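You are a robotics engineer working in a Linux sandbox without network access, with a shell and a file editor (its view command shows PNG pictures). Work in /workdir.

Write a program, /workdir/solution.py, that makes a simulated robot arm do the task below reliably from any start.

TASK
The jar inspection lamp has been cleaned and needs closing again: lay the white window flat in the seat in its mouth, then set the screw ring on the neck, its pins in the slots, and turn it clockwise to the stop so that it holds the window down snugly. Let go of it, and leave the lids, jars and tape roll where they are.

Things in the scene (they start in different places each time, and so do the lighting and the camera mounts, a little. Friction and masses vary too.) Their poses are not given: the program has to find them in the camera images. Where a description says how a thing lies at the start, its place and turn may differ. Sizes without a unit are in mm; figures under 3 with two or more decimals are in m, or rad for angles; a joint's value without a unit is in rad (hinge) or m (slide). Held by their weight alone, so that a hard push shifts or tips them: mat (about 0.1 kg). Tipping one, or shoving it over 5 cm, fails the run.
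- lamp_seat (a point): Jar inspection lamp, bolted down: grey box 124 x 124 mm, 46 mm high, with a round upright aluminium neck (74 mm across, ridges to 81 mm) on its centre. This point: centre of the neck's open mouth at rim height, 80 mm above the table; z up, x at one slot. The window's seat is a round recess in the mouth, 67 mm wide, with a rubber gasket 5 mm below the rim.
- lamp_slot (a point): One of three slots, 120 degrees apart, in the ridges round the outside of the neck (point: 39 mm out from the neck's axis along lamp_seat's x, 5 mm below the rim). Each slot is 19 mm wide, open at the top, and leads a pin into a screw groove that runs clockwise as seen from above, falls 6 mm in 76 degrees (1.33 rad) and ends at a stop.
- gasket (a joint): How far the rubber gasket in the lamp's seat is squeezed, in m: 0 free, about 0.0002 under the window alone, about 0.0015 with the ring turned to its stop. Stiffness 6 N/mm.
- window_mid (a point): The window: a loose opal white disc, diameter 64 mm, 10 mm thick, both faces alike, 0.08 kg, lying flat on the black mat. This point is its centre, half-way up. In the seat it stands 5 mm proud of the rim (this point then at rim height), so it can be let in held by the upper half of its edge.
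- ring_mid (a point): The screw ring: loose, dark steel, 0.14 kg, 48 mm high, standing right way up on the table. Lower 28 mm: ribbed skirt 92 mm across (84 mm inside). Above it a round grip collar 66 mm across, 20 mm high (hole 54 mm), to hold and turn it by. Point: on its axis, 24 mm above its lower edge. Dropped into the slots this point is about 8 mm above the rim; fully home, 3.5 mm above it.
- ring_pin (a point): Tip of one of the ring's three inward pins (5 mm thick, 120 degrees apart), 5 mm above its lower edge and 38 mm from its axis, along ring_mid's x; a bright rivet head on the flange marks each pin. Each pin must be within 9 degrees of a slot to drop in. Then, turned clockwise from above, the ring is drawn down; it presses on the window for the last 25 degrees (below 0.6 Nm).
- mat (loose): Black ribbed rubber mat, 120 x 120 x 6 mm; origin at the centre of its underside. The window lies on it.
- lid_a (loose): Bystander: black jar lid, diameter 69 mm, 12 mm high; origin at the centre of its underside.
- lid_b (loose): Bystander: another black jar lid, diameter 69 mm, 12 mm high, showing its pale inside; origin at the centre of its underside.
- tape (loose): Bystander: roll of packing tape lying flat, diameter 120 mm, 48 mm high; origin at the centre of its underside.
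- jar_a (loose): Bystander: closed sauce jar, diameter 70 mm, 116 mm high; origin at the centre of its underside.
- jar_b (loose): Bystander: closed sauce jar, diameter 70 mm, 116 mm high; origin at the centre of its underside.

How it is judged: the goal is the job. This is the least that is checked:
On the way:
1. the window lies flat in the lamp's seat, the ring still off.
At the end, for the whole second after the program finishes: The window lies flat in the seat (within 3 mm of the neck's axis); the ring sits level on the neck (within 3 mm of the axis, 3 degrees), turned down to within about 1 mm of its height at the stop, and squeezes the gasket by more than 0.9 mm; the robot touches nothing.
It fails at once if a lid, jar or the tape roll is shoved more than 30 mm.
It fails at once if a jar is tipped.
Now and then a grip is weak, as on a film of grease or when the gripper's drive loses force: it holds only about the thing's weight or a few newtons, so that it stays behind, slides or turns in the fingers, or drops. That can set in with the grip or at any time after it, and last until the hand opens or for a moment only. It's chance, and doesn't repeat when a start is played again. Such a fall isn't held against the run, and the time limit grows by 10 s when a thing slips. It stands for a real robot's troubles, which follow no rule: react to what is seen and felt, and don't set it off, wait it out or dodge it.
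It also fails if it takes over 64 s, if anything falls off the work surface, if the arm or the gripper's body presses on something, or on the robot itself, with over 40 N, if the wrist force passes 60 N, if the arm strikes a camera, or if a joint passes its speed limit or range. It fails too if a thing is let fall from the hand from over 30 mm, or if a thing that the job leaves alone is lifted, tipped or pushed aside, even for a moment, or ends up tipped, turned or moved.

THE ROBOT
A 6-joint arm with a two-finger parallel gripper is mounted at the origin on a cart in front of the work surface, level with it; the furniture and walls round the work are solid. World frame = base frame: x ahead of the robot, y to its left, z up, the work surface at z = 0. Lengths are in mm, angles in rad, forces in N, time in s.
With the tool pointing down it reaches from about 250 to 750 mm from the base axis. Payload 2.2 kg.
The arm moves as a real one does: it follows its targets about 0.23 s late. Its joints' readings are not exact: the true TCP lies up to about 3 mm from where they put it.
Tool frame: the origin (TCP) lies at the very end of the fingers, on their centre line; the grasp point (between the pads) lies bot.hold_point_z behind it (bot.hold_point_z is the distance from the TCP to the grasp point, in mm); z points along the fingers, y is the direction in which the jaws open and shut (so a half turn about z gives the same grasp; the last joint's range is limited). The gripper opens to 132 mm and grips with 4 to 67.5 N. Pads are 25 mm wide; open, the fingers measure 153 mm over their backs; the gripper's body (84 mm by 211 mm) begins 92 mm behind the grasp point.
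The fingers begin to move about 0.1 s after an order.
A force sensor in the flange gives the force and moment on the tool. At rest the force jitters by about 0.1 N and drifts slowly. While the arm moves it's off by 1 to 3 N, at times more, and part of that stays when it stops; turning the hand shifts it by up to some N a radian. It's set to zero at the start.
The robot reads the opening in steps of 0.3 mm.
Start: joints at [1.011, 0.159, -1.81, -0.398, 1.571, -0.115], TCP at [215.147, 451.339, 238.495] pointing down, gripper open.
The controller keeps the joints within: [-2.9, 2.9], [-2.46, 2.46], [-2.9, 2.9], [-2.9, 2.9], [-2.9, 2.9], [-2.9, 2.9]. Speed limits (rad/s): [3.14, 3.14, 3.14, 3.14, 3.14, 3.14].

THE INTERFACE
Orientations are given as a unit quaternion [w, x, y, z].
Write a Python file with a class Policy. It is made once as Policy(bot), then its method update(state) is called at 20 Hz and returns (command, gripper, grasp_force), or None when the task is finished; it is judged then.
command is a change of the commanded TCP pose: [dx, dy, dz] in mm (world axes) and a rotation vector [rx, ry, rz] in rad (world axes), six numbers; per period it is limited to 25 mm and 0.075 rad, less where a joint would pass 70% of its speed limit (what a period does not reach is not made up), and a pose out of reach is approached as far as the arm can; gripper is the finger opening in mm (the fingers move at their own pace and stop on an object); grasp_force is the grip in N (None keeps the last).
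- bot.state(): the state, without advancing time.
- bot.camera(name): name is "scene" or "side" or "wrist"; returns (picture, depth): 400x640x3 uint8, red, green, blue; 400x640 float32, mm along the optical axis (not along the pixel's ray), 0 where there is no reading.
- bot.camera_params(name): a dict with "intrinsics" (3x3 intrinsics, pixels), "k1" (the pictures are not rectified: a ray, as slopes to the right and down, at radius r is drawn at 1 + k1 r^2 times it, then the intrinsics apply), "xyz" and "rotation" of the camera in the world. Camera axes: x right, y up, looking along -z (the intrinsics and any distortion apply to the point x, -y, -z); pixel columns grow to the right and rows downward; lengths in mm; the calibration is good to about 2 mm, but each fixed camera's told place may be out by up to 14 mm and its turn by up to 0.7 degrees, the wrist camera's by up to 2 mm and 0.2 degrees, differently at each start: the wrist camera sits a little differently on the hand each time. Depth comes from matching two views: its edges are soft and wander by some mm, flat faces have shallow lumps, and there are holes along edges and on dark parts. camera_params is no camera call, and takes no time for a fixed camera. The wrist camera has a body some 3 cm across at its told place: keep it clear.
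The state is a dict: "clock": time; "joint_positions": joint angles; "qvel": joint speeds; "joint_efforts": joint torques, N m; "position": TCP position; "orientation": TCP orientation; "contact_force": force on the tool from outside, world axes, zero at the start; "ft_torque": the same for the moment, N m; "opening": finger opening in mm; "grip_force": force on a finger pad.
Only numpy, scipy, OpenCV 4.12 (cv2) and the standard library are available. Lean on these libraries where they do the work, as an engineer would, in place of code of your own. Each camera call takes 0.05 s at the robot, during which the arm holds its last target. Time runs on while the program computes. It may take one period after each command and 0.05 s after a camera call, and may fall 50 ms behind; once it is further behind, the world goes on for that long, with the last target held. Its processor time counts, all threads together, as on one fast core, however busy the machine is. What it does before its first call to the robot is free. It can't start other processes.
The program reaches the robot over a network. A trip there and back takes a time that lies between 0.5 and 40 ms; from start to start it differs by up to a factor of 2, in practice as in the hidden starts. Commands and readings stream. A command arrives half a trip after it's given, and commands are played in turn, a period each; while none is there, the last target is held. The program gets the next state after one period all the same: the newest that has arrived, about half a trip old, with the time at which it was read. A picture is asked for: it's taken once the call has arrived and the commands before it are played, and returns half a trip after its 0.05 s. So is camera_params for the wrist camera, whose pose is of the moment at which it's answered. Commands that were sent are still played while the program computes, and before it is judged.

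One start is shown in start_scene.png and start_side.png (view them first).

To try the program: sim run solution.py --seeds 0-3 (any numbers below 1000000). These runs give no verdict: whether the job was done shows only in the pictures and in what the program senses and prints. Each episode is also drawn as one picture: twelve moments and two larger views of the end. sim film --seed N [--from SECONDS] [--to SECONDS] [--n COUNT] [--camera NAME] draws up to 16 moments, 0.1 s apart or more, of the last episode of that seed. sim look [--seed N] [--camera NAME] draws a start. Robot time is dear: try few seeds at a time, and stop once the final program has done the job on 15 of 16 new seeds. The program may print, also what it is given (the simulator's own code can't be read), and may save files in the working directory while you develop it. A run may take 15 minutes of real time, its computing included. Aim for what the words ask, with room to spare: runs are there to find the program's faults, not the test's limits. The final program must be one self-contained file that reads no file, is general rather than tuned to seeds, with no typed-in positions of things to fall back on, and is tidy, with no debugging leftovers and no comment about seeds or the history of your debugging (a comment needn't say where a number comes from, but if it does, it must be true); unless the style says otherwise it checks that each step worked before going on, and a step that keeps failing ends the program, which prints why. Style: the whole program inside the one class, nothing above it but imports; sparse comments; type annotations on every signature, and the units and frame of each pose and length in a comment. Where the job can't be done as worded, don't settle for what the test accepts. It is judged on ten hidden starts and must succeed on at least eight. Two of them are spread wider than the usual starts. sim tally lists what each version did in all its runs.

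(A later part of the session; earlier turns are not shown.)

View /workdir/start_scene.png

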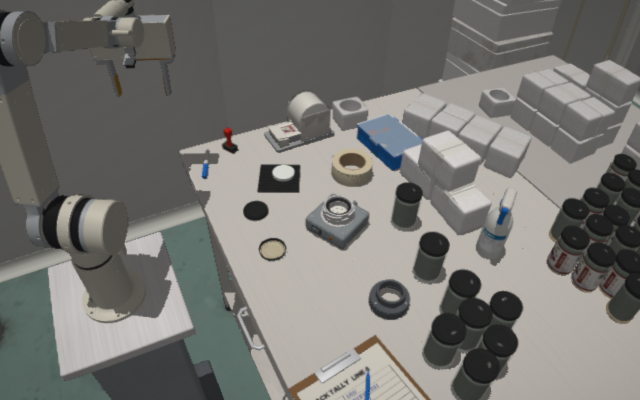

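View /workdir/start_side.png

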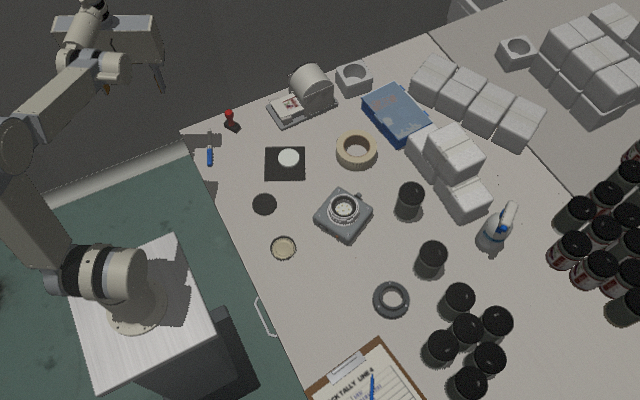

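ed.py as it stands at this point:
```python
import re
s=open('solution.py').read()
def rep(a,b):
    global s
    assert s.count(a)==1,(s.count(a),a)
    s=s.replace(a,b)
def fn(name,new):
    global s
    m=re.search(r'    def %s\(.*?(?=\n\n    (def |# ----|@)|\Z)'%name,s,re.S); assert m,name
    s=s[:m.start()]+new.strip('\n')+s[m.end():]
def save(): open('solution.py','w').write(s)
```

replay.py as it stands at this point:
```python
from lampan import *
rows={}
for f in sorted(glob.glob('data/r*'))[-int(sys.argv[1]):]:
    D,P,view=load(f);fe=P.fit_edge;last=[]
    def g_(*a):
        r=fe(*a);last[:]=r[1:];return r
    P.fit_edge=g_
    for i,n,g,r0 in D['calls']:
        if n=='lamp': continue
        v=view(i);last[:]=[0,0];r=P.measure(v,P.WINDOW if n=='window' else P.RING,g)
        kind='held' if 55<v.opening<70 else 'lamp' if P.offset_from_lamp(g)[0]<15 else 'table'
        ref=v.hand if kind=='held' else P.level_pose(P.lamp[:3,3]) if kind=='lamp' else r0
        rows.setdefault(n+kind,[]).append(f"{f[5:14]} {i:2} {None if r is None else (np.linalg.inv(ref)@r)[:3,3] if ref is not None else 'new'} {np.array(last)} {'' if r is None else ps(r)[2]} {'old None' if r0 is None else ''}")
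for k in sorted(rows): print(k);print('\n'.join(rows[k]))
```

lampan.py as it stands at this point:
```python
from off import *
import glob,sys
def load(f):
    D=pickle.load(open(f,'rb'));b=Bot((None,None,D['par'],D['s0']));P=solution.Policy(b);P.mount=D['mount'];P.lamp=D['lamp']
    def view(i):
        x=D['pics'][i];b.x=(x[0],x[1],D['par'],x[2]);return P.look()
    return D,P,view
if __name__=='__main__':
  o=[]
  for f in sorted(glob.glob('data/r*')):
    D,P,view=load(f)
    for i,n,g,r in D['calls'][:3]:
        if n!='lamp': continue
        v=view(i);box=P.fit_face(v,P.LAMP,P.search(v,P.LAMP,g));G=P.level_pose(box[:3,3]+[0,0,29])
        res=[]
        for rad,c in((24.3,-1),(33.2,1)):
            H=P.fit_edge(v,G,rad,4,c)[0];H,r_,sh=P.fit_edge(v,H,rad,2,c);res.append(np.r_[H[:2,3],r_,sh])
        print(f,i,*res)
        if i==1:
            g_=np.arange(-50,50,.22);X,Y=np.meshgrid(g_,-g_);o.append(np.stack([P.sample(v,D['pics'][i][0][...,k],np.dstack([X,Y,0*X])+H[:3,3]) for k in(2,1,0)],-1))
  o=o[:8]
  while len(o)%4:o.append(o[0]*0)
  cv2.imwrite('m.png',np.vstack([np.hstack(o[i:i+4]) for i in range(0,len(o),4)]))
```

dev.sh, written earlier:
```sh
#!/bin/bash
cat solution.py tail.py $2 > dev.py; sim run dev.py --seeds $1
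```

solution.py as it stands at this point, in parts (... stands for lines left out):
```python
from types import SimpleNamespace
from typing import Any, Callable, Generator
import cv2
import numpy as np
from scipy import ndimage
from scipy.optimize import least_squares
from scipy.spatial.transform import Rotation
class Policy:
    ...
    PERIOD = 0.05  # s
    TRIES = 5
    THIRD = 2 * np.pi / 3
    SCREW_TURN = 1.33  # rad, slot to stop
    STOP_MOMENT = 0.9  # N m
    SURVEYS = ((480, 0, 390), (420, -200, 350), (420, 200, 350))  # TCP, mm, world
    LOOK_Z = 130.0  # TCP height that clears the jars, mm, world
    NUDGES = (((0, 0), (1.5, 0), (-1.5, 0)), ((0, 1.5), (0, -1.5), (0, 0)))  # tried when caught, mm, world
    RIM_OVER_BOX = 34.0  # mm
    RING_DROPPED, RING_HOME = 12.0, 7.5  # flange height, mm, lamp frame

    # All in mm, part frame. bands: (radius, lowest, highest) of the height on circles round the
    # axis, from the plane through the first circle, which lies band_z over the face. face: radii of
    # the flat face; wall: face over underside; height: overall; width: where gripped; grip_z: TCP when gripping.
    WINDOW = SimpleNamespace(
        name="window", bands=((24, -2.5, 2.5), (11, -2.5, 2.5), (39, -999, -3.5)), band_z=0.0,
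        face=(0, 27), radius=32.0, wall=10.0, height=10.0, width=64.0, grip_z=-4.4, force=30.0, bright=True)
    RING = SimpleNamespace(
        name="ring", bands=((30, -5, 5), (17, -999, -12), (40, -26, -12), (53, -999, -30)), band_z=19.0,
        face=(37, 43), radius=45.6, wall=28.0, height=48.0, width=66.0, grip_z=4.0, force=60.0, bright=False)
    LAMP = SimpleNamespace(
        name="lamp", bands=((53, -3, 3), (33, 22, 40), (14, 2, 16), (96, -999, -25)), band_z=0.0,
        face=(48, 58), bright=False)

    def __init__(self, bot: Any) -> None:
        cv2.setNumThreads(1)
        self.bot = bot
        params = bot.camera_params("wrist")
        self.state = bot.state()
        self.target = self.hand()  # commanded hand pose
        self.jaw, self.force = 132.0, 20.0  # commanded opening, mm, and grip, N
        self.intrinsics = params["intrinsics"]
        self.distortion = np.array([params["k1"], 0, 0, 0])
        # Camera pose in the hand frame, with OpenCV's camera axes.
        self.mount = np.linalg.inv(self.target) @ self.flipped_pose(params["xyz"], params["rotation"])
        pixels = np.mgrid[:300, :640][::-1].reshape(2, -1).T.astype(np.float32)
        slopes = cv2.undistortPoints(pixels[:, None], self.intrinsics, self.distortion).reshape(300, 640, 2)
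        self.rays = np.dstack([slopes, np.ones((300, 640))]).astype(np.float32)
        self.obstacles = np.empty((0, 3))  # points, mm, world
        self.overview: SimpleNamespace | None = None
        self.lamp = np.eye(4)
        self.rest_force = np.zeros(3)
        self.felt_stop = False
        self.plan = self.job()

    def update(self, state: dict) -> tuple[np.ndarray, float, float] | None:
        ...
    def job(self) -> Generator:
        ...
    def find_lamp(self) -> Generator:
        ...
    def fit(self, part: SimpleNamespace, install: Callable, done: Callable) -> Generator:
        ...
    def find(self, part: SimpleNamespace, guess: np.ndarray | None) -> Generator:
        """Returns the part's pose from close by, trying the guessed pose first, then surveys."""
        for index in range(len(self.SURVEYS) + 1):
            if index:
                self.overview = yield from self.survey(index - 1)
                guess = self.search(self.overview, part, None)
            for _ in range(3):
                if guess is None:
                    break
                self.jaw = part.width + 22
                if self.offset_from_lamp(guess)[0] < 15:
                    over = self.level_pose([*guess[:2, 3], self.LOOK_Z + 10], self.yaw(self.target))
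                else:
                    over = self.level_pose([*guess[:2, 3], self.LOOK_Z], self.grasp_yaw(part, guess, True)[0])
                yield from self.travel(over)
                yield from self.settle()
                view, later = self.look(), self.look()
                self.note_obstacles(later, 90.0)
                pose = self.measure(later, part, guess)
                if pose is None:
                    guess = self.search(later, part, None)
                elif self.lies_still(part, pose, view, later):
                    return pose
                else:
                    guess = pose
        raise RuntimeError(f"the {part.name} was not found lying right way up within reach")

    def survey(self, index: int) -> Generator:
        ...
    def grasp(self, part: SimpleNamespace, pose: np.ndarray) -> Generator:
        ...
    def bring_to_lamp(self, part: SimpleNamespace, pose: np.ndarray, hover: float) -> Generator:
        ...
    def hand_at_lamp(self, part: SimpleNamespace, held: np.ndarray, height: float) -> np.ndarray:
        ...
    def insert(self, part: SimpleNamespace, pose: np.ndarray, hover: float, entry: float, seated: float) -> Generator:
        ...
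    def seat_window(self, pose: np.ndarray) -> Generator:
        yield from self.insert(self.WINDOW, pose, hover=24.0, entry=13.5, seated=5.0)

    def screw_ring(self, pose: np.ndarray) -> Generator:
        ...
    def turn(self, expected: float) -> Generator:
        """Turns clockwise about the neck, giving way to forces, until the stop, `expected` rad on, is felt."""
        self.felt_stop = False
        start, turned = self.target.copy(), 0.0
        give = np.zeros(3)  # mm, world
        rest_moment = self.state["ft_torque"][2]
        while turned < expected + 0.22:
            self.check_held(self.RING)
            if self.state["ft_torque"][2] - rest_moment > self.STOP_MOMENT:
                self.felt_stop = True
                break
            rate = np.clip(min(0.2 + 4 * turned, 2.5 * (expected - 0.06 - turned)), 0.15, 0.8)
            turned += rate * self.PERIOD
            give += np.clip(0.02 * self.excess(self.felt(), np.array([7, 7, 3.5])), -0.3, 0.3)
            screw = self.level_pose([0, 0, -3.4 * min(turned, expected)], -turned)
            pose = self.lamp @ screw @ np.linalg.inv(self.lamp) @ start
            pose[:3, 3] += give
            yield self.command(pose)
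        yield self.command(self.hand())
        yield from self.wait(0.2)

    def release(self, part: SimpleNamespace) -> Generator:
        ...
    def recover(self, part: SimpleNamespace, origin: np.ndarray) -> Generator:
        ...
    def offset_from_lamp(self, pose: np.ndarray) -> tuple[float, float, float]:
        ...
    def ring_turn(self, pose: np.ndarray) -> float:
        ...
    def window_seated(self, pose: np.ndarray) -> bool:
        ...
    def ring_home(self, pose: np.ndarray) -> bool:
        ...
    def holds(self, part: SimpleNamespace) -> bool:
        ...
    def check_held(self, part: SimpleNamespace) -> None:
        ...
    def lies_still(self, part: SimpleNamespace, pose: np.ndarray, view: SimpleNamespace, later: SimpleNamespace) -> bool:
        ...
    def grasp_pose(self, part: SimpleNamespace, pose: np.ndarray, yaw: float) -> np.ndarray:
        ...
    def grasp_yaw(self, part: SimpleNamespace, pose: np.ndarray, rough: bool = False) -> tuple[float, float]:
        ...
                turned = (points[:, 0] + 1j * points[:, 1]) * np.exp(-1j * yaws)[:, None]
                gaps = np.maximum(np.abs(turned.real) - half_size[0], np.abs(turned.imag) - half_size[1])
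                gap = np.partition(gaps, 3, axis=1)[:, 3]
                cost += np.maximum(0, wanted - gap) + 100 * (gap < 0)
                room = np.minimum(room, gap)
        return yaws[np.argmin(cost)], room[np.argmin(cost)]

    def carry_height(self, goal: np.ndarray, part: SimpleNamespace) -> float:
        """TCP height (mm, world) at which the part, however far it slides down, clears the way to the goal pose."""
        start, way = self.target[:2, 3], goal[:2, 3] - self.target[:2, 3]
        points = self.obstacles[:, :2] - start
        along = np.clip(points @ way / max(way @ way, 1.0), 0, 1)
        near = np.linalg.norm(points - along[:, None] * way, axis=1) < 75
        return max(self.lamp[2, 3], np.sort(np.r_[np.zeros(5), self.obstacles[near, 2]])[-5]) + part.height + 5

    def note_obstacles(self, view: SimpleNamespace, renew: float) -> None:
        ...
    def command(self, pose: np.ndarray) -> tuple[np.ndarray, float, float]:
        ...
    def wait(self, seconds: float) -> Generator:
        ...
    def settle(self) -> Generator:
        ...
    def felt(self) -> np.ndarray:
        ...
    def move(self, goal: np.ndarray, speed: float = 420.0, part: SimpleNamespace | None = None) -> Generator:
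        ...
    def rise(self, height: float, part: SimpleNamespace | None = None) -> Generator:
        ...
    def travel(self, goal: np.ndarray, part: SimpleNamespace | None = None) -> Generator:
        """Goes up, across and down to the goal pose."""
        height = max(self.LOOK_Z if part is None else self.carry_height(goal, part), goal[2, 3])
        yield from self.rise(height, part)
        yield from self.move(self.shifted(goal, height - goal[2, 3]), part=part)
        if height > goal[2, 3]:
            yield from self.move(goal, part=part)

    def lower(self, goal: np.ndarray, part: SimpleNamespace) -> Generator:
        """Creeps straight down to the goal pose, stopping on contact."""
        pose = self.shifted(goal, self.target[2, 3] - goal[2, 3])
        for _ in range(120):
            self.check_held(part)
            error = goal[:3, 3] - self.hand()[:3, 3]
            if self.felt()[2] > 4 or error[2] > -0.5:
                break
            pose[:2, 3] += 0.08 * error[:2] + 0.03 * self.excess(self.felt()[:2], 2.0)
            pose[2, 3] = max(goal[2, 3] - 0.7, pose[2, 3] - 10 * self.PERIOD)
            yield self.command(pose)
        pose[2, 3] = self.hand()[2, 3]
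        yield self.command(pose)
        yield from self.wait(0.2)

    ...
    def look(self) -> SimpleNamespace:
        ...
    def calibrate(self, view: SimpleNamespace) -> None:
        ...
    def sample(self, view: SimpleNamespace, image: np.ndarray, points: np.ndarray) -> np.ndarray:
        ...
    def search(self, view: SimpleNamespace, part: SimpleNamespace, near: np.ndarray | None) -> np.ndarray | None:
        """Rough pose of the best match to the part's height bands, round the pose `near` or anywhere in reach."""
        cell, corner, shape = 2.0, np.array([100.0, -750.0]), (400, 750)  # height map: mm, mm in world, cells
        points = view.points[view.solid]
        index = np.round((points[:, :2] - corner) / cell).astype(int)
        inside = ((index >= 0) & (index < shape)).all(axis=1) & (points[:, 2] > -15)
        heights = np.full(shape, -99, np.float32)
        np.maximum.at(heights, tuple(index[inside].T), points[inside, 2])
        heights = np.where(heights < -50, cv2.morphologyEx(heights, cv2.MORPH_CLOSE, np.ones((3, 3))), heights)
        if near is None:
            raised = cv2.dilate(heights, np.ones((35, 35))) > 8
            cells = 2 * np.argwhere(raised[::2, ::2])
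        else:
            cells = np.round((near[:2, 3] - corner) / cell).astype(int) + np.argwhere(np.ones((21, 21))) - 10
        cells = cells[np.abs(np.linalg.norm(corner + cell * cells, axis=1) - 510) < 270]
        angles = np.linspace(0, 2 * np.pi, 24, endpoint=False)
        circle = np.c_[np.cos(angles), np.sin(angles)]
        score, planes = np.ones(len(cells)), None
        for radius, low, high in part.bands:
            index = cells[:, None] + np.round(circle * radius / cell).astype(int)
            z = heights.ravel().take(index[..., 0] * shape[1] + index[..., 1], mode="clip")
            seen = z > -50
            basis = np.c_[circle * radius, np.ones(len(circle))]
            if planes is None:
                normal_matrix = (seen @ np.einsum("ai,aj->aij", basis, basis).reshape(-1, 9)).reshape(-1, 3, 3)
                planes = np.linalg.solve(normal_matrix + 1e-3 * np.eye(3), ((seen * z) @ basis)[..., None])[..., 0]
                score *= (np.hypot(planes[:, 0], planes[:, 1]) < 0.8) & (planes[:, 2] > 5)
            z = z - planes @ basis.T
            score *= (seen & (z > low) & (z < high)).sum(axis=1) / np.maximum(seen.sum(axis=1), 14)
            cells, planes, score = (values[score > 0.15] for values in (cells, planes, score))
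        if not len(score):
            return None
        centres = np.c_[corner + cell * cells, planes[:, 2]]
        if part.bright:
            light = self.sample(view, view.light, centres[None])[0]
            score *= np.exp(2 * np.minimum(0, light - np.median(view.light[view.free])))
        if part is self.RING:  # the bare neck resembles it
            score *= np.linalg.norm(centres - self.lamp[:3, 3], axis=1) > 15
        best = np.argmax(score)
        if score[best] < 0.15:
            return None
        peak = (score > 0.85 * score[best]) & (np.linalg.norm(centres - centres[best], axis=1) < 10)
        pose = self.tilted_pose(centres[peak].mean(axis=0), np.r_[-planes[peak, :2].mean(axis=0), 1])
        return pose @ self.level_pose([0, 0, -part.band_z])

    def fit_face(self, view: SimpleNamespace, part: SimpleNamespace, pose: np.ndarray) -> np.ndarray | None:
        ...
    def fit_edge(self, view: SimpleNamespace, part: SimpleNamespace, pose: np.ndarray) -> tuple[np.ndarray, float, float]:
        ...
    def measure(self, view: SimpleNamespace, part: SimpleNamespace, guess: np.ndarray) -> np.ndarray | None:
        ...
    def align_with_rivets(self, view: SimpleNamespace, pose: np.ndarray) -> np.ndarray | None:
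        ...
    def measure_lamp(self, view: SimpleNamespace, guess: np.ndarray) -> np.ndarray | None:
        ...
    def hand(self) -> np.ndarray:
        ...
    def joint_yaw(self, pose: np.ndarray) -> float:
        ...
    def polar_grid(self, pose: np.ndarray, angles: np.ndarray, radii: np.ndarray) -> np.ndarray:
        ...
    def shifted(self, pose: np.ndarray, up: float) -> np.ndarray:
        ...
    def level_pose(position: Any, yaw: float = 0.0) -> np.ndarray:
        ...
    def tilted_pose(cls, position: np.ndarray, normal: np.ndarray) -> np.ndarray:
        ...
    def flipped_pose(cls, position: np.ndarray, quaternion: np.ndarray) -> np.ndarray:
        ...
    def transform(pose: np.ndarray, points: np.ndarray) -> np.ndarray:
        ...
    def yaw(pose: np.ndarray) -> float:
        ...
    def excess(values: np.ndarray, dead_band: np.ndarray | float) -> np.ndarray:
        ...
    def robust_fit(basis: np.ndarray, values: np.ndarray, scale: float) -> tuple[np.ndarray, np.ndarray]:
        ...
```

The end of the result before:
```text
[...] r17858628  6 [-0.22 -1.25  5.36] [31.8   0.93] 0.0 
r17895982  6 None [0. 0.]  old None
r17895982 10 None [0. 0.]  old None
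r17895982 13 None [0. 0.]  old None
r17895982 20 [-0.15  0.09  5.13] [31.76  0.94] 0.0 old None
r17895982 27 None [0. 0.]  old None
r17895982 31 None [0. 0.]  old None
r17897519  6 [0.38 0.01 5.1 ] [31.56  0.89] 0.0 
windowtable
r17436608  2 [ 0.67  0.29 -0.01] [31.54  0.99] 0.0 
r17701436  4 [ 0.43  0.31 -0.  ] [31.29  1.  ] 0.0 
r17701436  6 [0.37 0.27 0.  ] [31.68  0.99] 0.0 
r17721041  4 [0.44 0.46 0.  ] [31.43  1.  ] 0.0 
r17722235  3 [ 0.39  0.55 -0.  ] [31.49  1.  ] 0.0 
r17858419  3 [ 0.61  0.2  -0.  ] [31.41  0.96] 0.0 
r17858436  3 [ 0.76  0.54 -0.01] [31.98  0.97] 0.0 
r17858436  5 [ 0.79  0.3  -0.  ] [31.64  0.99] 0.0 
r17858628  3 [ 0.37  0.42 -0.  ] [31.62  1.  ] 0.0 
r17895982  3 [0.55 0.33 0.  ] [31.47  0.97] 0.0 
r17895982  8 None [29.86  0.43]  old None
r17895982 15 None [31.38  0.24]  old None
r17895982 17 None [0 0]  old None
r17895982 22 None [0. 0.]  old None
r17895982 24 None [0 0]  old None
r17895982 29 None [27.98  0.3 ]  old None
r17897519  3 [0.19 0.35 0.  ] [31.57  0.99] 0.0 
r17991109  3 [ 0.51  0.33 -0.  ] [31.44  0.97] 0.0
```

```bash
cd /workdir; cat > e4.py <<'E'
from ed import *
import ed
a=ed.s.index("        if not len(score):\n"); b=ed.s.index("        pose = self.tilted_pose(centres[peak]")
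ed.s=ed.s[:a]+'''        centres = np.c_[corner + cell * cells, planes[:, 2]]
        if part is self.RING:  # the bare neck resembles it
            score *= np.linalg.norm(centres - self.lamp[:3, 3], axis=1) > 15
        if not score.any():
            return None
        rank = score.copy()
        if part is self.WINDOW:  # so does the black lid, but for its colour
            light = self.sample(view, view.light, centres[None])[0]
            rank *= np.exp(1.5 * np.minimum(0, light - np.median(view.light[view.free])))
        for place in self.misses:
            rank[np.linalg.norm(centres[:, :2] - place, axis=1) < 25] *= 0.3
        score *= np.linalg.norm(centres - centres[np.argmax(rank)], axis=1) < 25
        peak = (score > 0.85 * score.max()) & (np.linalg.norm(centres - centres[np.argmax(score)], axis=1) < 10)
'''+ed.s[b:]
rep(", force=30.0, bright=True)",", force=30.0)")
rep(", force=60.0, bright=False)",", force=60.0)")
rep("(48, 58), bright=False)","(48, 58))")
rep("radius=32.0","radius=31.7")
rep("        self.felt_stop = False\n        self.plan","        self.felt_stop = False\n        self.misses: list[np.ndarray] = []  # where a closer look found nothing, xy, mm, world\n        self.plan")
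rep("""                if pose is None:
                    guess = self.search(later, part, None)
                elif self.lies_still(part, pose, view, later):
""","""                if pose is None:
                    self.misses.append(guess[:2, 3])
                    guess = self.search(later, part, None)
                elif self.lies_still(part, pose, view, later):
                    self.misses.clear()
""")
rep("pose[2, 3] - 10 * self.PERIOD)","pose[2, 3] - (10 if error[2] < -4.5 else 6) * self.PERIOD)")
rep("entry=13.5, seated=5.0","entry=13.5, seated=5.2")
save()
E
python3 e4.py; python3 replay.py 30 | grep -E "None|^[a-z]*$"
cat > t.py <<'E'
from lampan import *
import solution,inspect
# global search scores in every stored view
src=inspect.getsource(solution.Policy.search)
for f in sorted(glob.glob('data/r*')):
    D,P,view=load(f);v=view(0)
    print(f[5:14],end=' ')
    for part in (P.WINDOW,P.RING):
        loc={}
        def tr(fr,ev,a):
            if fr.f_code.co_name!='search': return None
            if ev=='return': loc.update(fr.f_locals)
            return tr
        sys.settrace(tr);r=P.search(v,part,None);sys.settrace(None)
        far=np.linalg.norm(loc['centres']-r[:3,3],axis=1)>45
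        print(part.name,r[:3,3],'%.2f next %.2f'%(loc['rank'].max(),np.r_[0,loc['rank'][far]].max()),end=' | ')
    print()
E
python3 t.py
```

```text
ringheld
ringlamp
r17436608  5 None [0 0]  old None
ringtable
windowheld
r17991109  4 [0.81 0.37 4.25] [31.51  1.  ] 0.0 old None
r17991109  5 [0.89 0.29 4.24] [31.52  1.  ] 0.0 old None
windowlamp
r17895982  6 [-0.01  0.09  5.18] [31.61  0.93] 0.0 old None
r17895982 10 [0.15 0.27 5.19] [31.52  0.89] 0.0 old None
r17895982 13 [-0.19  0.11  5.1 ] [31.64  0.94] 0.0 old None
r17895982 20 [-0.17  0.08  5.13] [31.76  0.91] 0.0 old None
r17895982 27 [-0.26  0.08  5.12] [31.61  0.94] 0.0 old None
r17895982 31 [0.15 0.15 5.18] [31.4   0.86] 0.0 old None
windowtable
r17895982  8 None [29.97  0.44]  old None
r17895982 15 None [29.04  0.22]  old None
r17895982 17 None [0 0]  old None
r17895982 22 None [0. 0.]  old None
r17895982 24 None [0 0]  old None
r17895982 29 None [29.55  0.41]  old None
r17436608 window [ 536.44 -264.67   16.78] 1.00 next 0.50 | ring [399.6  208.28  31.  ] 0.21 next 0.00 | 
r17701436 window [ 498.   -264.4    18.25] 1.00 next 0.48 | ring [532.62 222.8   27.07] 0.40 next 0.00 | 
r17701439 window [ 526.18 -155.45   16.13] 1.00 next 0.46 | ring [455.38 182.54  27.66] 0.93 next 0.20 | 
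r17701440 window [ 584.   -280.86   17.8 ] 1.00 next 0.54 | ring [519.08 127.53  27.9 ] 0.96 next 0.00 | 
r17701543 window [ 428.44 -201.56   16.53] 1.00 next 0.58 | ring [457.25 280.12  26.32] 0.35 next 0.21 | 
r17721041 window [435.2  144.    18.03] 1.00 next 0.50 | ring [ 527.87 -186.34   26.81] 0.79 next 0.00 | 
r17722235 window [549.45 181.64  15.7 ] 1.00 next 0.50 | ring [ 605.93 -183.33   26.13] 0.82 next 0.00 | 
r17858419 window [ 584.   -280.86   17.8 ] 1.00 next 0.54 | ring [519.08 127.53  27.9 ] 0.96 next 0.00 | 
r17858436 window [ 526.18 -155.45   16.13] 1.00 next 0.46 | ring [455.38 182.54  27.66] 0.93 next 0.00 | 
r17858628 window [ 428.44 -201.56   16.53] 1.00 next 0.58 | ring [457.25 280.12  26.32] 0.35 next 0.00 | 
r17895982 window [428.   186.8   16.71] 1.00 next 0.49 | ring [ 376.41 -246.68   27.15] 0.44 next 0.00 | 
r17897519 window [428.5  158.5   17.45] 1.00 next 0.47 | ring [ 461.22 -166.16   27.95] 0.81 next 0.00 | 
r17991109 window [ 550.22 -190.89   17.8 ] 1.00 next 0.53 | ring [463.39 243.42  24.75] 0.21 next 0.00 |
```

```bash
cd /workdir; cat > t.py <<'E'
from lampan import *
o=[];seen=set()
for f in sorted(glob.glob('data/r*')):
    D,P,view=load(f);v=view(0)
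    for part in (P.WINDOW,P.RING):
        loc={}
        def tr(fr,ev,a):
            if fr.f_code.co_name!='search': return None
            if ev=='return': loc.update(fr.f_locals)
            return tr
        sys.settrace(tr);r=P.search(v,part,None);sys.settrace(None)
        far=np.linalg.norm(loc['centres']-r[:3,3],axis=1)>45
        if part is P.WINDOW: print(loc['centres'][np.argmax(loc['rank']*far)]);continue
        i,j=np.round((r[:2,3]-loc['corner'])/2).astype(int)
        if (i,j) in seen: continue
        seen.add((i,j));h=loc['heights'][i-35:i+35,j-35:j+35];c=hcol(h,0,55);c[h<-50]=0
        o.append(cv2.resize(c,None,fx=5,fy=5,interpolation=0))
while len(o)%5:o.append(o[0]*0)
cv2.imwrite('m.png',np.vstack([np.hstack(o[i:i+5]) for i in range(0,len(o),5)]))
E
python3 t.py
```

View /workdir/m.png

```text
[596.   418.    38.14]
[592.  374.   38.8]
[588.   418.    35.64]
[592.   374.    40.41]
[592.   370.    38.62]
[592.   374.    39.83]
[592.   374.    37.71]
[592.   374.    40.41]
[588.   418.    35.64]
[592.   370.    38.62]
[592.   366.    36.92]
[592.   418.    38.44]
[588.   410.    38.19]
```

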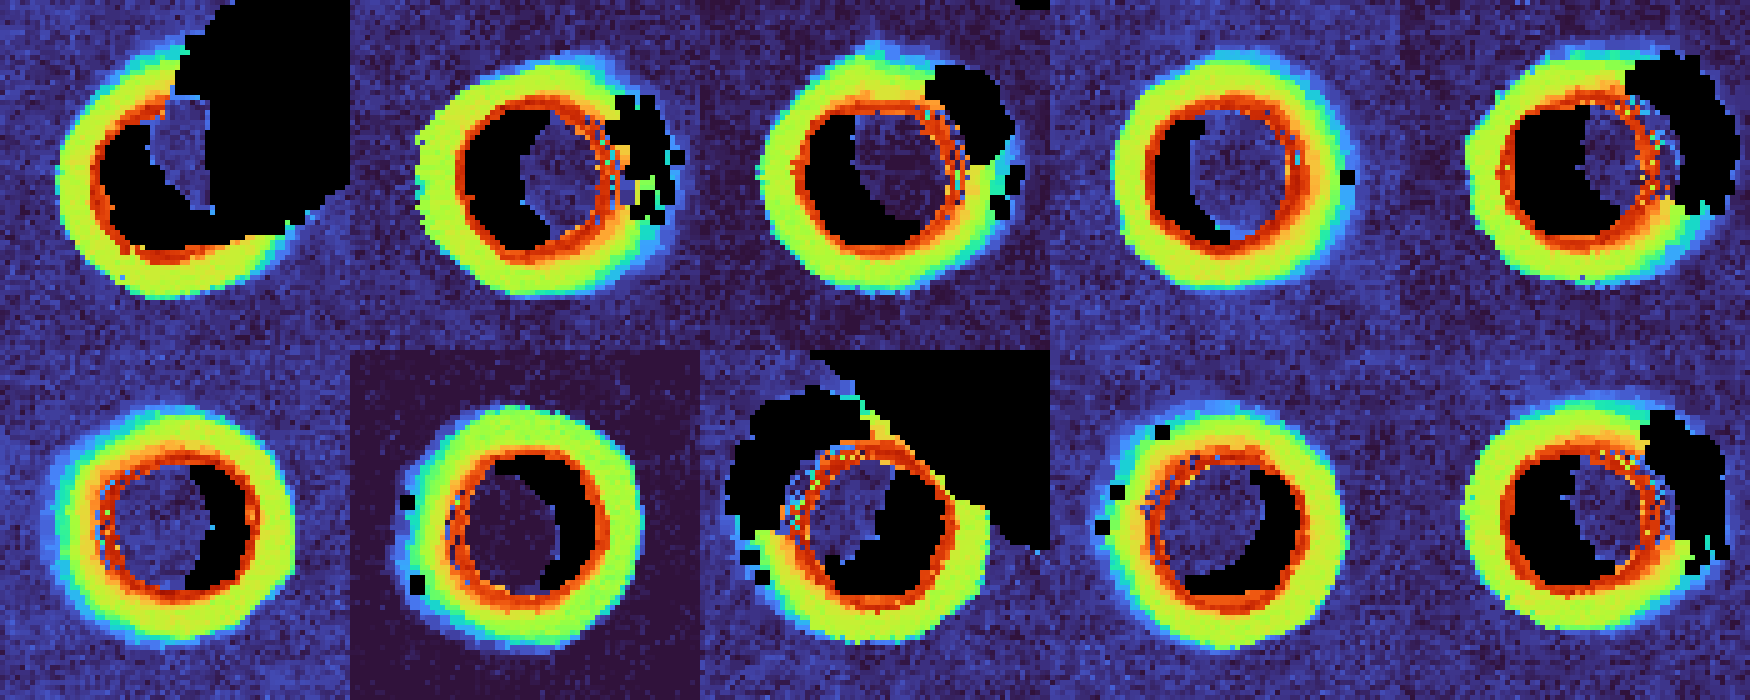

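```bash
cd /workdir; cat > e5.py <<'E'
from ed import *
import ed
rep("heights = np.where(heights < -50, cv2.morphologyEx(heights, cv2.MORPH_CLOSE, np.ones((3, 3))), heights)","heights = cv2.morphologyEx(heights, cv2.MORPH_CLOSE, np.ones((3, 3)))")
rep("""            score *= (seen & (z > low) & (z < high)).sum(axis=1) / np.maximum(seen.sum(axis=1), 14)
""","""            fitting = (seen & (z > low) & (z < high)).sum(axis=1)
            if low == -np.inf:  # what is hidden may well lie low
                score *= (fitting + 0.8 * (~seen).sum(axis=1)) / len(circle)
            else:
                score *= fitting / np.maximum(seen.sum(axis=1), 14)
""")
ed.s=ed.s.replace("-999","-np.inf")
rep("""        rank = score.copy()
""","""        rank = score ** 2
""")
rep("""            light = self.sample(view, view.light, centres[None])[0]
            rank *= np.exp(1.5 * np.minimum(0, light - np.median(view.light[view.free])))
""","""            spokes = np.c_[circle, np.zeros(len(circle))]
            inner, outer = (self.sample(view, view.light, centres[:, None] + r * spokes).mean(axis=1) for r in (22, 46))
            rank *= np.exp(2 * np.minimum(0, inner - outer))
""")
rep("< 25] *= 0.3","< 25] *= 0.2")
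fn('carry_height','''
    def tallest(self, goal: np.ndarray) -> float:
        """Height (mm, world) of the tallest thing on the fingers' straight way to the goal pose."""
        start, way = self.target[:2, 3], goal[:2, 3] - self.target[:2, 3]
        points = self.obstacles[:, :2] - start
        along = np.clip(points @ way / max(way @ way, 1.0), 0, 1)
        near = np.linalg.norm(points - along[:, None] * way, axis=1) < 75
        return max(self.lamp[2, 3], np.sort(np.r_[np.zeros(5), self.obstacles[near, 2]])[-5])
''')
rep("""        height = max(self.LOOK_Z if part is None else self.carry_height(goal, part), goal[2, 3])
""","""        below = 10 if part is None else part.height + 5  # allows for the part sliding down
        height = max(self.tallest(goal) + below, goal[2, 3])
""")
rep("""                yield from self.travel(over)
""","""                over[2, 3] = max(over[2, 3], self.tallest(over) + 10)
                yield from self.travel(over)
""")
save()
E
python3 e5.py; cat > gs.py <<'E'
from lampan import *
for f in sorted(glob.glob('data/r*'))[-int(sys.argv[1]):]:
    D,P,view=load(f);v=view(0)
    print(f[5:14],end=' ')
    for part in (P.LAMP,P.WINDOW,P.RING):
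        loc={}
        def tr(fr,ev,a):
            if fr.f_code.co_name!='search': return None
            if ev=='return': loc.update(fr.f_locals)
            return tr
        sys.settrace(tr);r=P.search(v,part,None);sys.settrace(None)
        if r is None: print(part.name,'NONE');continue
        far=np.linalg.norm(loc['centres']-r[:3,3],axis=1)>45
        print(part.name,r[:3,3].round(),'%.2f next %.2f'%(loc['rank'].max()**.5,np.r_[0,loc['rank'][far]].max()**.5),end=' | ')
    print()
E
python3 gs.py 30;  python3 replay.py 30 | grep -E " None \[|^[a-z]*$"
```

```text
r17436608 lamp [584. -21.  48.] 1.00 next 0.00 | window [ 536. -265.   17.] 1.00 next 0.92 | ring [400. 208.  30.] 0.23 next 0.00 | 
r17701436 lamp [552. -20.  48.] 1.00 next 0.00 | window [ 499. -266.   19.] 1.00 next 0.58 | ring [532. 226.  29.] 0.79 next 0.00 | 
r17701439 lamp [612.   2.  47.] 1.00 next 0.00 | window [ 527. -155.   17.] 1.00 next 0.70 | ring [455. 184.  27.] 0.88 next 0.16 | 
r17701440 lamp [534. -25.  49.] 1.00 next 0.00 | window [ 584. -278.   18.] 1.00 next 0.56 | ring [519. 128.  28.] 0.89 next 0.16 | 
r17701543 lamp [573.  46.  48.] 1.00 next 0.00 | window [ 429. -202.   17.] 1.00 next 0.66 | ring [455. 282.  28.] 0.71 next 0.20 | 
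r17721041 lamp [600.  30.  49.] 1.00 next 0.00 | window [435. 142.  18.] 1.00 next 0.82 | ring [ 527. -186.   28.] 0.93 next 0.00 | 
r17722235 lamp [576. -14.  46.] 1.00 next 0.00 | window [549. 182.  16.] 1.00 next 0.92 | ring [ 608. -185.   25.] 0.89 next 0.00 | 
r17858419 lamp [534. -25.  49.] 1.00 next 0.00 | window [ 584. -278.   18.] 1.00 next 0.56 | ring [519. 128.  28.] 0.89 next 0.00 | 
r17858436 lamp [612.   2.  47.] 1.00 next 0.00 | window [ 527. -155.   17.] 1.00 next 0.70 | ring [455. 184.  27.] 0.88 next 0.00 | 
r17858628 lamp [573.  46.  48.] 1.00 next 0.00 | window [ 429. -202.   17.] 1.00 next 0.66 | ring [455. 282.  28.] 0.71 next 0.00 | 
r17895982 lamp [557.  50.  48.] 1.00 next 0.00 | window [428. 187.  17.] 1.00 next 0.64 | ring [ 376. -248.   28.] 0.71 next 0.00 | 
r17897519 lamp [607. -20.  49.] 1.00 next 0.00 | window [428. 160.  18.] 1.00 next 0.61 | ring [ 464. -166.   29.] 0.92 next 0.00 | 
r17991109 lamp [584.  40.  48.] 1.00 next 0.00 | window [ 549. -192.   18.] 1.00 next 0.72 | ring [460. 246.  27.] 0.86 next 0.00 | 
ringheld
ringlamp
r17436608  5 None [0 0]  old None
ringtable
windowheld
windowlamp
windowtable
r17895982  8 None [29.61  0.4 ]  old None
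r17895982 15 None [29.55  0.28]  old None
r17895982 17 None [0 0]  old None
r17895982 22 None [0. 0.]  old None
r17895982 24 None [0 0]  old None
r17895982 29 None [29.62  0.33]  old None
```

```bash
cd /workdir; cat > e6.py <<'E'
from ed import *
rep("rank = score ** 2\n","rank = score ** 2 * np.exp(-np.linalg.norm(centres[:, :2] - view.hand[:2, 3], axis=1) / 600)\n")
rep("np.exp(2 * np.minimum(0, inner - outer))","np.exp(np.minimum(2 * (inner - outer), (inner - outer) / 2))")
save()
E
python3 e6.py; python3 gs.py 30 | cut -d'|' -f2; ./dev.sh 7,8,10-15 | grep -v drawn
```

```text
 window [ 536. -265.   17.] 1.22 next 0.79 
 window [ 499. -266.   19.] 1.25 next 0.46 
 window [ 527. -155.   17.] 1.18 next 0.53 
 window [ 584. -278.   18.] 1.19 next 0.40 
 window [ 429. -202.   17.] 1.10 next 0.47 
 window [435. 142.  18.] 1.34 next 0.66 
 window [549. 182.  16.] 1.25 next 0.79 
 window [ 584. -278.   18.] 1.19 next 0.40 
 window [ 527. -155.   17.] 1.18 next 0.53 
 window [ 429. -202.   17.] 1.10 next 0.47 
 window [428. 187.  17.] 1.26 next 0.51 
 window [428. 160.  18.] 1.11 next 0.43 
 window [ 549. -192.   18.] 1.26 next 0.56 
seed 7: ran (32.53 s, 0.83 s of it while the program computed)
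  peaks (forces smoothed over 0.04 s; joint_speed as a share of its limit): {'wrist_N': 11.41, 'joint_speed': 0.39}
  printed:
    4.8 lamp [583.83  40.83  81.36] yaw 101.0 tilt 0.0
    6.8 window [ 552.55 -190.03   17.96] yaw 0.0 tilt 0.0 [31.41  0.96 31.53  0.96 31.53  0.96]
    11.5 window hand [0.32 0.23 4.19] yaw -4.0 tilt 0.0 [31.49  1.   31.45  1.   31.44  1.  ]
    13.9 lower z-goal 0.03 Fmax [4.28 0.6  6.91]
    15.8 window lamp [-0.09  0.22  5.31] tilt 0.0 turn -19.0 [31.68  0.89 31.84  0.89 31.83  0.89]
    17.7 ring [461.28 246.11  29.81] yaw 107.0 tilt 0.0 [45.4   1.   45.38  1.   45.37  1.  ]
    22.3 ring hand [ 0.07 -0.01 -4.24] yaw 79.1 tilt 0.0 [45.41  0.99 45.42  1.   45.42  1.  ]
    25.9 lower z-goal 0.68 Fmax [1.41 1.43 6.71]
    29.3 turn exp 76.2 did 76.9 Fmax [8.34 5.69 6.34] M 2.03 True
    31.1 ring lamp [ 1.14 -0.09  7.98] tilt 0.0 turn 76.0 [45.55  0.99 45.54  0.99 45.55  0.99]
    The lamp is closed.
    data/r18212716_74ab.pkl
seed 8: ran (38.6 s, 0.98 s of it while the program computed)
  peaks (forces smoothed over 0.04 s; joint_speed as a share of its limit): {'wrist_N': 11.58, 'joint_speed': 0.4}
  printed:
    4.9 lamp [557.3   49.29  81.05] yaw 20.0 tilt 0.0
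    6.5 window [427.55 187.56  17.26] yaw 0.0 tilt 0.0 [31.37  1.   31.46  1.   31.47  1.  ]
    window: slipped out of the hand
    11.9 window [426.01 187.5   17.2 ] yaw 0.0 tilt 0.0 [31.36  1.   31.45  1.   31.43  1.  ]
    window: not in place yet
    16.4 window hand [0.27 0.18 4.34] yaw -5.2 tilt 0.0 [31.62  1.   31.63  1.   31.63  1.  ]
    18.9 lower z-goal 0.27 Fmax [ 6.74  0.71 10.76]
    20.9 window lamp [-0.22 -0.44  5.16] tilt 0.0 turn 20.0 [31.74  0.95 31.71  0.96 31.74  0.97]
    23.3 ring [ 378.73 -247.61   29.15] yaw 89.0 tilt 0.0 [45.48  1.   45.47  1.   45.46  1.  ]
    28.1 ring hand [ 0.1  -0.44 -3.71] yaw 4.0 tilt 0.0 [45.56  0.99 45.55  0.97 45.55  0.97]
    31.9 lower z-goal 0.67 Fmax [0.65 1.06 6.84]
    35.3 turn exp 76.1 did 76.7 Fmax [9.46 5.47 7.42] M 2.25 True
    37.1 ring lamp [0.92 0.13 7.88] tilt 0.0 turn 77.0 [45.72  1.   45.73  1.   45.73  1.  ]
    The lamp is closed.
    data/r18212762_00b5.pkl
seed 10: ran (33.15 s, 0.88 s of it while the program computed)
  peaks (forces smoothed over 0.04 s; joint_speed as a share of its limit): {'wrist_N': 8.66, 'joint_speed': 0.37}
  printed:
    4.9 lamp [614.4  -27.85  81.01] yaw 96.0 tilt 0.0
    6.8 window [ 455.03 -204.72   16.96] yaw 0.0 tilt 0.0 [31.65  0.98 31.71  0.97 31.72  0.97]
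    11.4 window hand [0.13 0.24 4.68] yaw 2.7 tilt 0.0 [31.49  1.   31.48  1.   31.48  1.  ]
    13.8 lower z-goal 0.84 Fmax [1.39 0.83 7.37]
    15.6 window lamp [0.67 0.6  5.37] tilt 0.0 turn 96.0 [31.61  0.93 31.65  0.94 31.65  0.93]
    17.8 ring [444.42 239.77  29.09] yaw 86.0 tilt 0.0 [45.74  0.97 45.73  0.98 45.73  0.99]
    22.7 ring hand [ 0.11 -0.04 -3.83] yaw 58.6 tilt 0.0 [45.66  1.   45.65  1.   45.63  1.  ]
    26.5 lower z-goal 0.82 Fmax [1.59 0.75 6.72]
    29.9 turn exp 76.2 did 77.0 Fmax [5.18 6.11 6.7 ] M 1.75 True
    31.7 ring lamp [0.94 0.03 7.96] tilt 0.0 turn 76.0 [45.66  1.   45.67  1.   45.68  1.  ]
    The lamp is closed.
    data/r18212886_64c3.pkl
seed 11: ran (33.41 s, 0.75 s of it while the program computed)
  peaks (forces smoothed over 0.04 s; joint_speed as a share of its limit): {'wrist_N': 12.11, 'joint_speed': 0.43}
  printed:
    4.9 lamp [539.33   0.61  81.17] yaw 88.0 tilt 0.0
    6.7 window [393.11 200.31  17.17] yaw 0.0 tilt 0.0 [31.31  0.97 31.44  0.97 31.42  0.97]
    11.5 window hand [-0.13  0.25  4.36] yaw -0.1 tilt 0.0 [31.61  0.99 31.59  1.   31.57  1.  ]
    13.8 lower z-goal 0.12 Fmax [ 7.09  1.28 10.9 ]
    15.8 window lamp [ 0.03 -0.38  5.18] tilt 0.0 turn 88.0 [31.84  1.   31.91  1.   31.91  0.99]
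    17.6 ring [ 483.44 -171.08   29.54] yaw 2.0 tilt 0.0 [45.56  0.98 45.57  0.99 45.57  0.99]
    23.0 ring hand [-0.05  0.14 -3.99] yaw 21.5 tilt 0.1 [45.62  0.99 45.64  0.99 45.64  0.99]
    26.7 lower z-goal 0.48 Fmax [2.32 0.89 7.58]
    30.2 turn exp 76.2 did 77.8 Fmax [5.74 4.17 7.53] M 1.74 True
    32.0 ring lamp [ 1.31 -0.07  7.82] tilt 0.0 turn 77.0 [45.47  1.   45.48  1.   45.47  1.  ]
    The lamp is closed.
    data/r18213107_a868.pkl
seed 12: ran (32.82 s, 0.82 s of it while the program computed)
  peaks (forces smoothed over 0.04 s; joint_speed as a share of its limit): {'wrist_N': 10.63, 'joint_speed': 0.4}
  printed:
    4.8 lamp [550.25  45.63  81.12] yaw 98.0 tilt 0.0
    6.7 window [ 588.09 -110.74   17.83] yaw 0.0 tilt 0.0 [31.49  0.94 31.56  0.96 31.55  0.97]
    11.3 window hand [0.36 0.32 4.14] yaw -4.7 tilt 0.0 [31.52  1.   31.5   1.   31.5   1.  ]
    13.8 lower z-goal 0.06 Fmax [6.02 3.08 9.13]
    15.7 window lamp [-0.35  0.84  5.32] tilt 0.0 turn 98.0 [31.99  0.92 31.98  0.88 31.98  0.88]
    17.8 ring [481.23 262.95  29.77] yaw 22.0 tilt 0.0 [45.51  0.99 45.54  1.   45.53  1.  ]
    22.5 ring hand [ 0.12 -0.16 -4.07] yaw 113.3 tilt 0.1 [45.47  1.   45.44  0.99 45.44  0.99]
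    26.2 lower z-goal 0.67 Fmax [2.43 1.18 8.21]
    29.6 turn exp 76.2 did 76.6 Fmax [11.11  6.68  7.98] M 1.56 True
    31.4 ring lamp [ 1.05 -0.15  7.91] tilt 0.0 turn 77.0 [45.54  1.   45.55  1.   45.55  1.  ]
    The lamp is closed.
    data/r18256605_7c7e.pkl
seed 13: ran (32.57 s, 0.82 s of it while the program computed)
  peaks (forces smoothed over 0.04 s; joint_speed as a share of its limit): {'wrist_N': 10.12, 'joint_speed': 0.5}
  printed:
    4.8 lamp [606.06  36.51  81.8 ] yaw 104.0 tilt 0.0
    6.7 window [ 438.81 -166.99   17.63] yaw 0.0 tilt 0.0 [31.48  0.99 31.54  1.   31.54  1.  ]
    11.3 window hand [-0.18  0.31  4.17] yaw -3.5 tilt 0.0 [31.54  1.   31.52  0.99 31.5   0.99]
    13.7 lower z-goal -0.04 Fmax [2.88 2.13 5.52]
    15.5 window lamp [ 0.11 -1.23  5.08] tilt 0.0 turn -16.0 [31.59  0.91 31.65  0.91 31.67  0.89]
    17.6 ring [486.15 260.45  30.01] yaw 69.0 tilt 0.0 [45.52  0.98 45.53  0.97 45.53  0.99]
    22.2 ring hand [-0.13 -0.14 -4.27] yaw 41.8 tilt 0.0 [45.57  1.   45.56  1.   45.56  1.  ]
    25.9 lower z-goal 0.37 Fmax [0.94 0.63 4.62]
    29.4 turn exp 76.2 did 77.4 Fmax [11.9   2.9   5.93] M 1.92 True
    31.1 ring lamp [1.18 0.03 7.61] tilt 0.0 turn 77.0 [45.44  1.   45.43  1.   45.43  1.  ]
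    The lamp is closed.
    data/r18257939_e78a.pkl
seed 14: ran (32.9 s, 0.88 s of it while the program computed)
  peaks (forces smoothed over 0.04 s; joint_speed as a share of its limit): {'wrist_N': 12.63, 'joint_speed': 0.39}
  printed:
    4.8 lamp [602.63 -12.81  81.64] yaw 25.0 tilt 0.0
    6.5 window [550.5  161.72  17.97] yaw 0.0 tilt 0.0 [31.43  0.99 31.49  0.99 31.49  0.99]
    11.0 window hand [0.23 0.24 4.19] yaw 1.2 tilt 0.0 [31.55  0.96 31.51  0.98 31.51  0.98]
    13.3 lower z-goal 0.01 Fmax [3.77 0.91 6.15]
    15.2 window lamp [-0.23 -0.63  5.1 ] tilt 0.0 turn 25.0 [31.78  0.85 31.8   0.87 31.82  0.87]
    17.3 ring [ 443.73 -249.59   29.82] yaw 77.0 tilt 0.0 [45.44  1.   45.46  1.   45.44  1.  ]
    22.3 ring hand [-0.15 -0.18 -4.18] yaw -14.5 tilt 0.1 [45.49  0.99 45.46  0.99 45.47  0.99]
    26.1 lower z-goal 0.58 Fmax [1.3  1.05 6.4 ]
    29.6 turn exp 76.2 did 78.3 Fmax [12.21  4.08  6.44] M 1.66 True
    31.4 ring lamp [ 0.95 -0.21  7.84] tilt 0.0 turn 76.0 [45.54  1.   45.55  1.   45.56  1.  ]
    The lamp is closed.
    data/r18261114_e7f9.pkl
seed 15: ran (33.3 s, 0.84 s of it while the program computed)
  peaks (forces smoothed over 0.04 s; joint_speed as a share of its limit): {'wrist_N': 8.16, 'joint_speed': 0.38}
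  printed:
    4.9 lamp [590.07  32.91  81.21] yaw 89.0 tilt 0.0
    6.8 window [463.42 293.24  17.72] yaw 0.0 tilt 0.0 [31.28  0.99 31.43  1.   31.43  1.  ]
    11.8 window hand [0.47 0.41 4.15] yaw -3.2 tilt 0.0 [31.29  0.98 31.48  0.99 31.48  0.99]
    14.3 lower z-goal 0.10 Fmax [4.5  0.6  6.74]
    16.1 window lamp [ 0.06 -0.38  5.48] tilt 0.0 turn 89.0 [31.51  0.93 31.57  0.94 31.57  0.93]
    18.1 ring [ 438.9  -146.2    29.43] yaw 38.0 tilt 0.0 [45.64  1.   45.63  1.   45.63  1.  ]
    22.8 ring hand [ 0.55 -0.12 -4.01] yaw 56.5 tilt 0.0 [45.57  1.   45.52  1.   45.5   1.  ]
    26.5 lower z-goal 0.80 Fmax [1.54 0.77 8.03]
    30.0 turn exp 76.0 did 78.0 Fmax [7.13 6.2  7.28] M 2.18 True
    31.9 ring lamp [ 1.22 -0.52  8.06] tilt 0.0 turn 77.0 [45.54  1.   45.54  0.99 45.55  0.99]
    The lamp is closed.
    data/r18266225_c198.pkl
8 run
```

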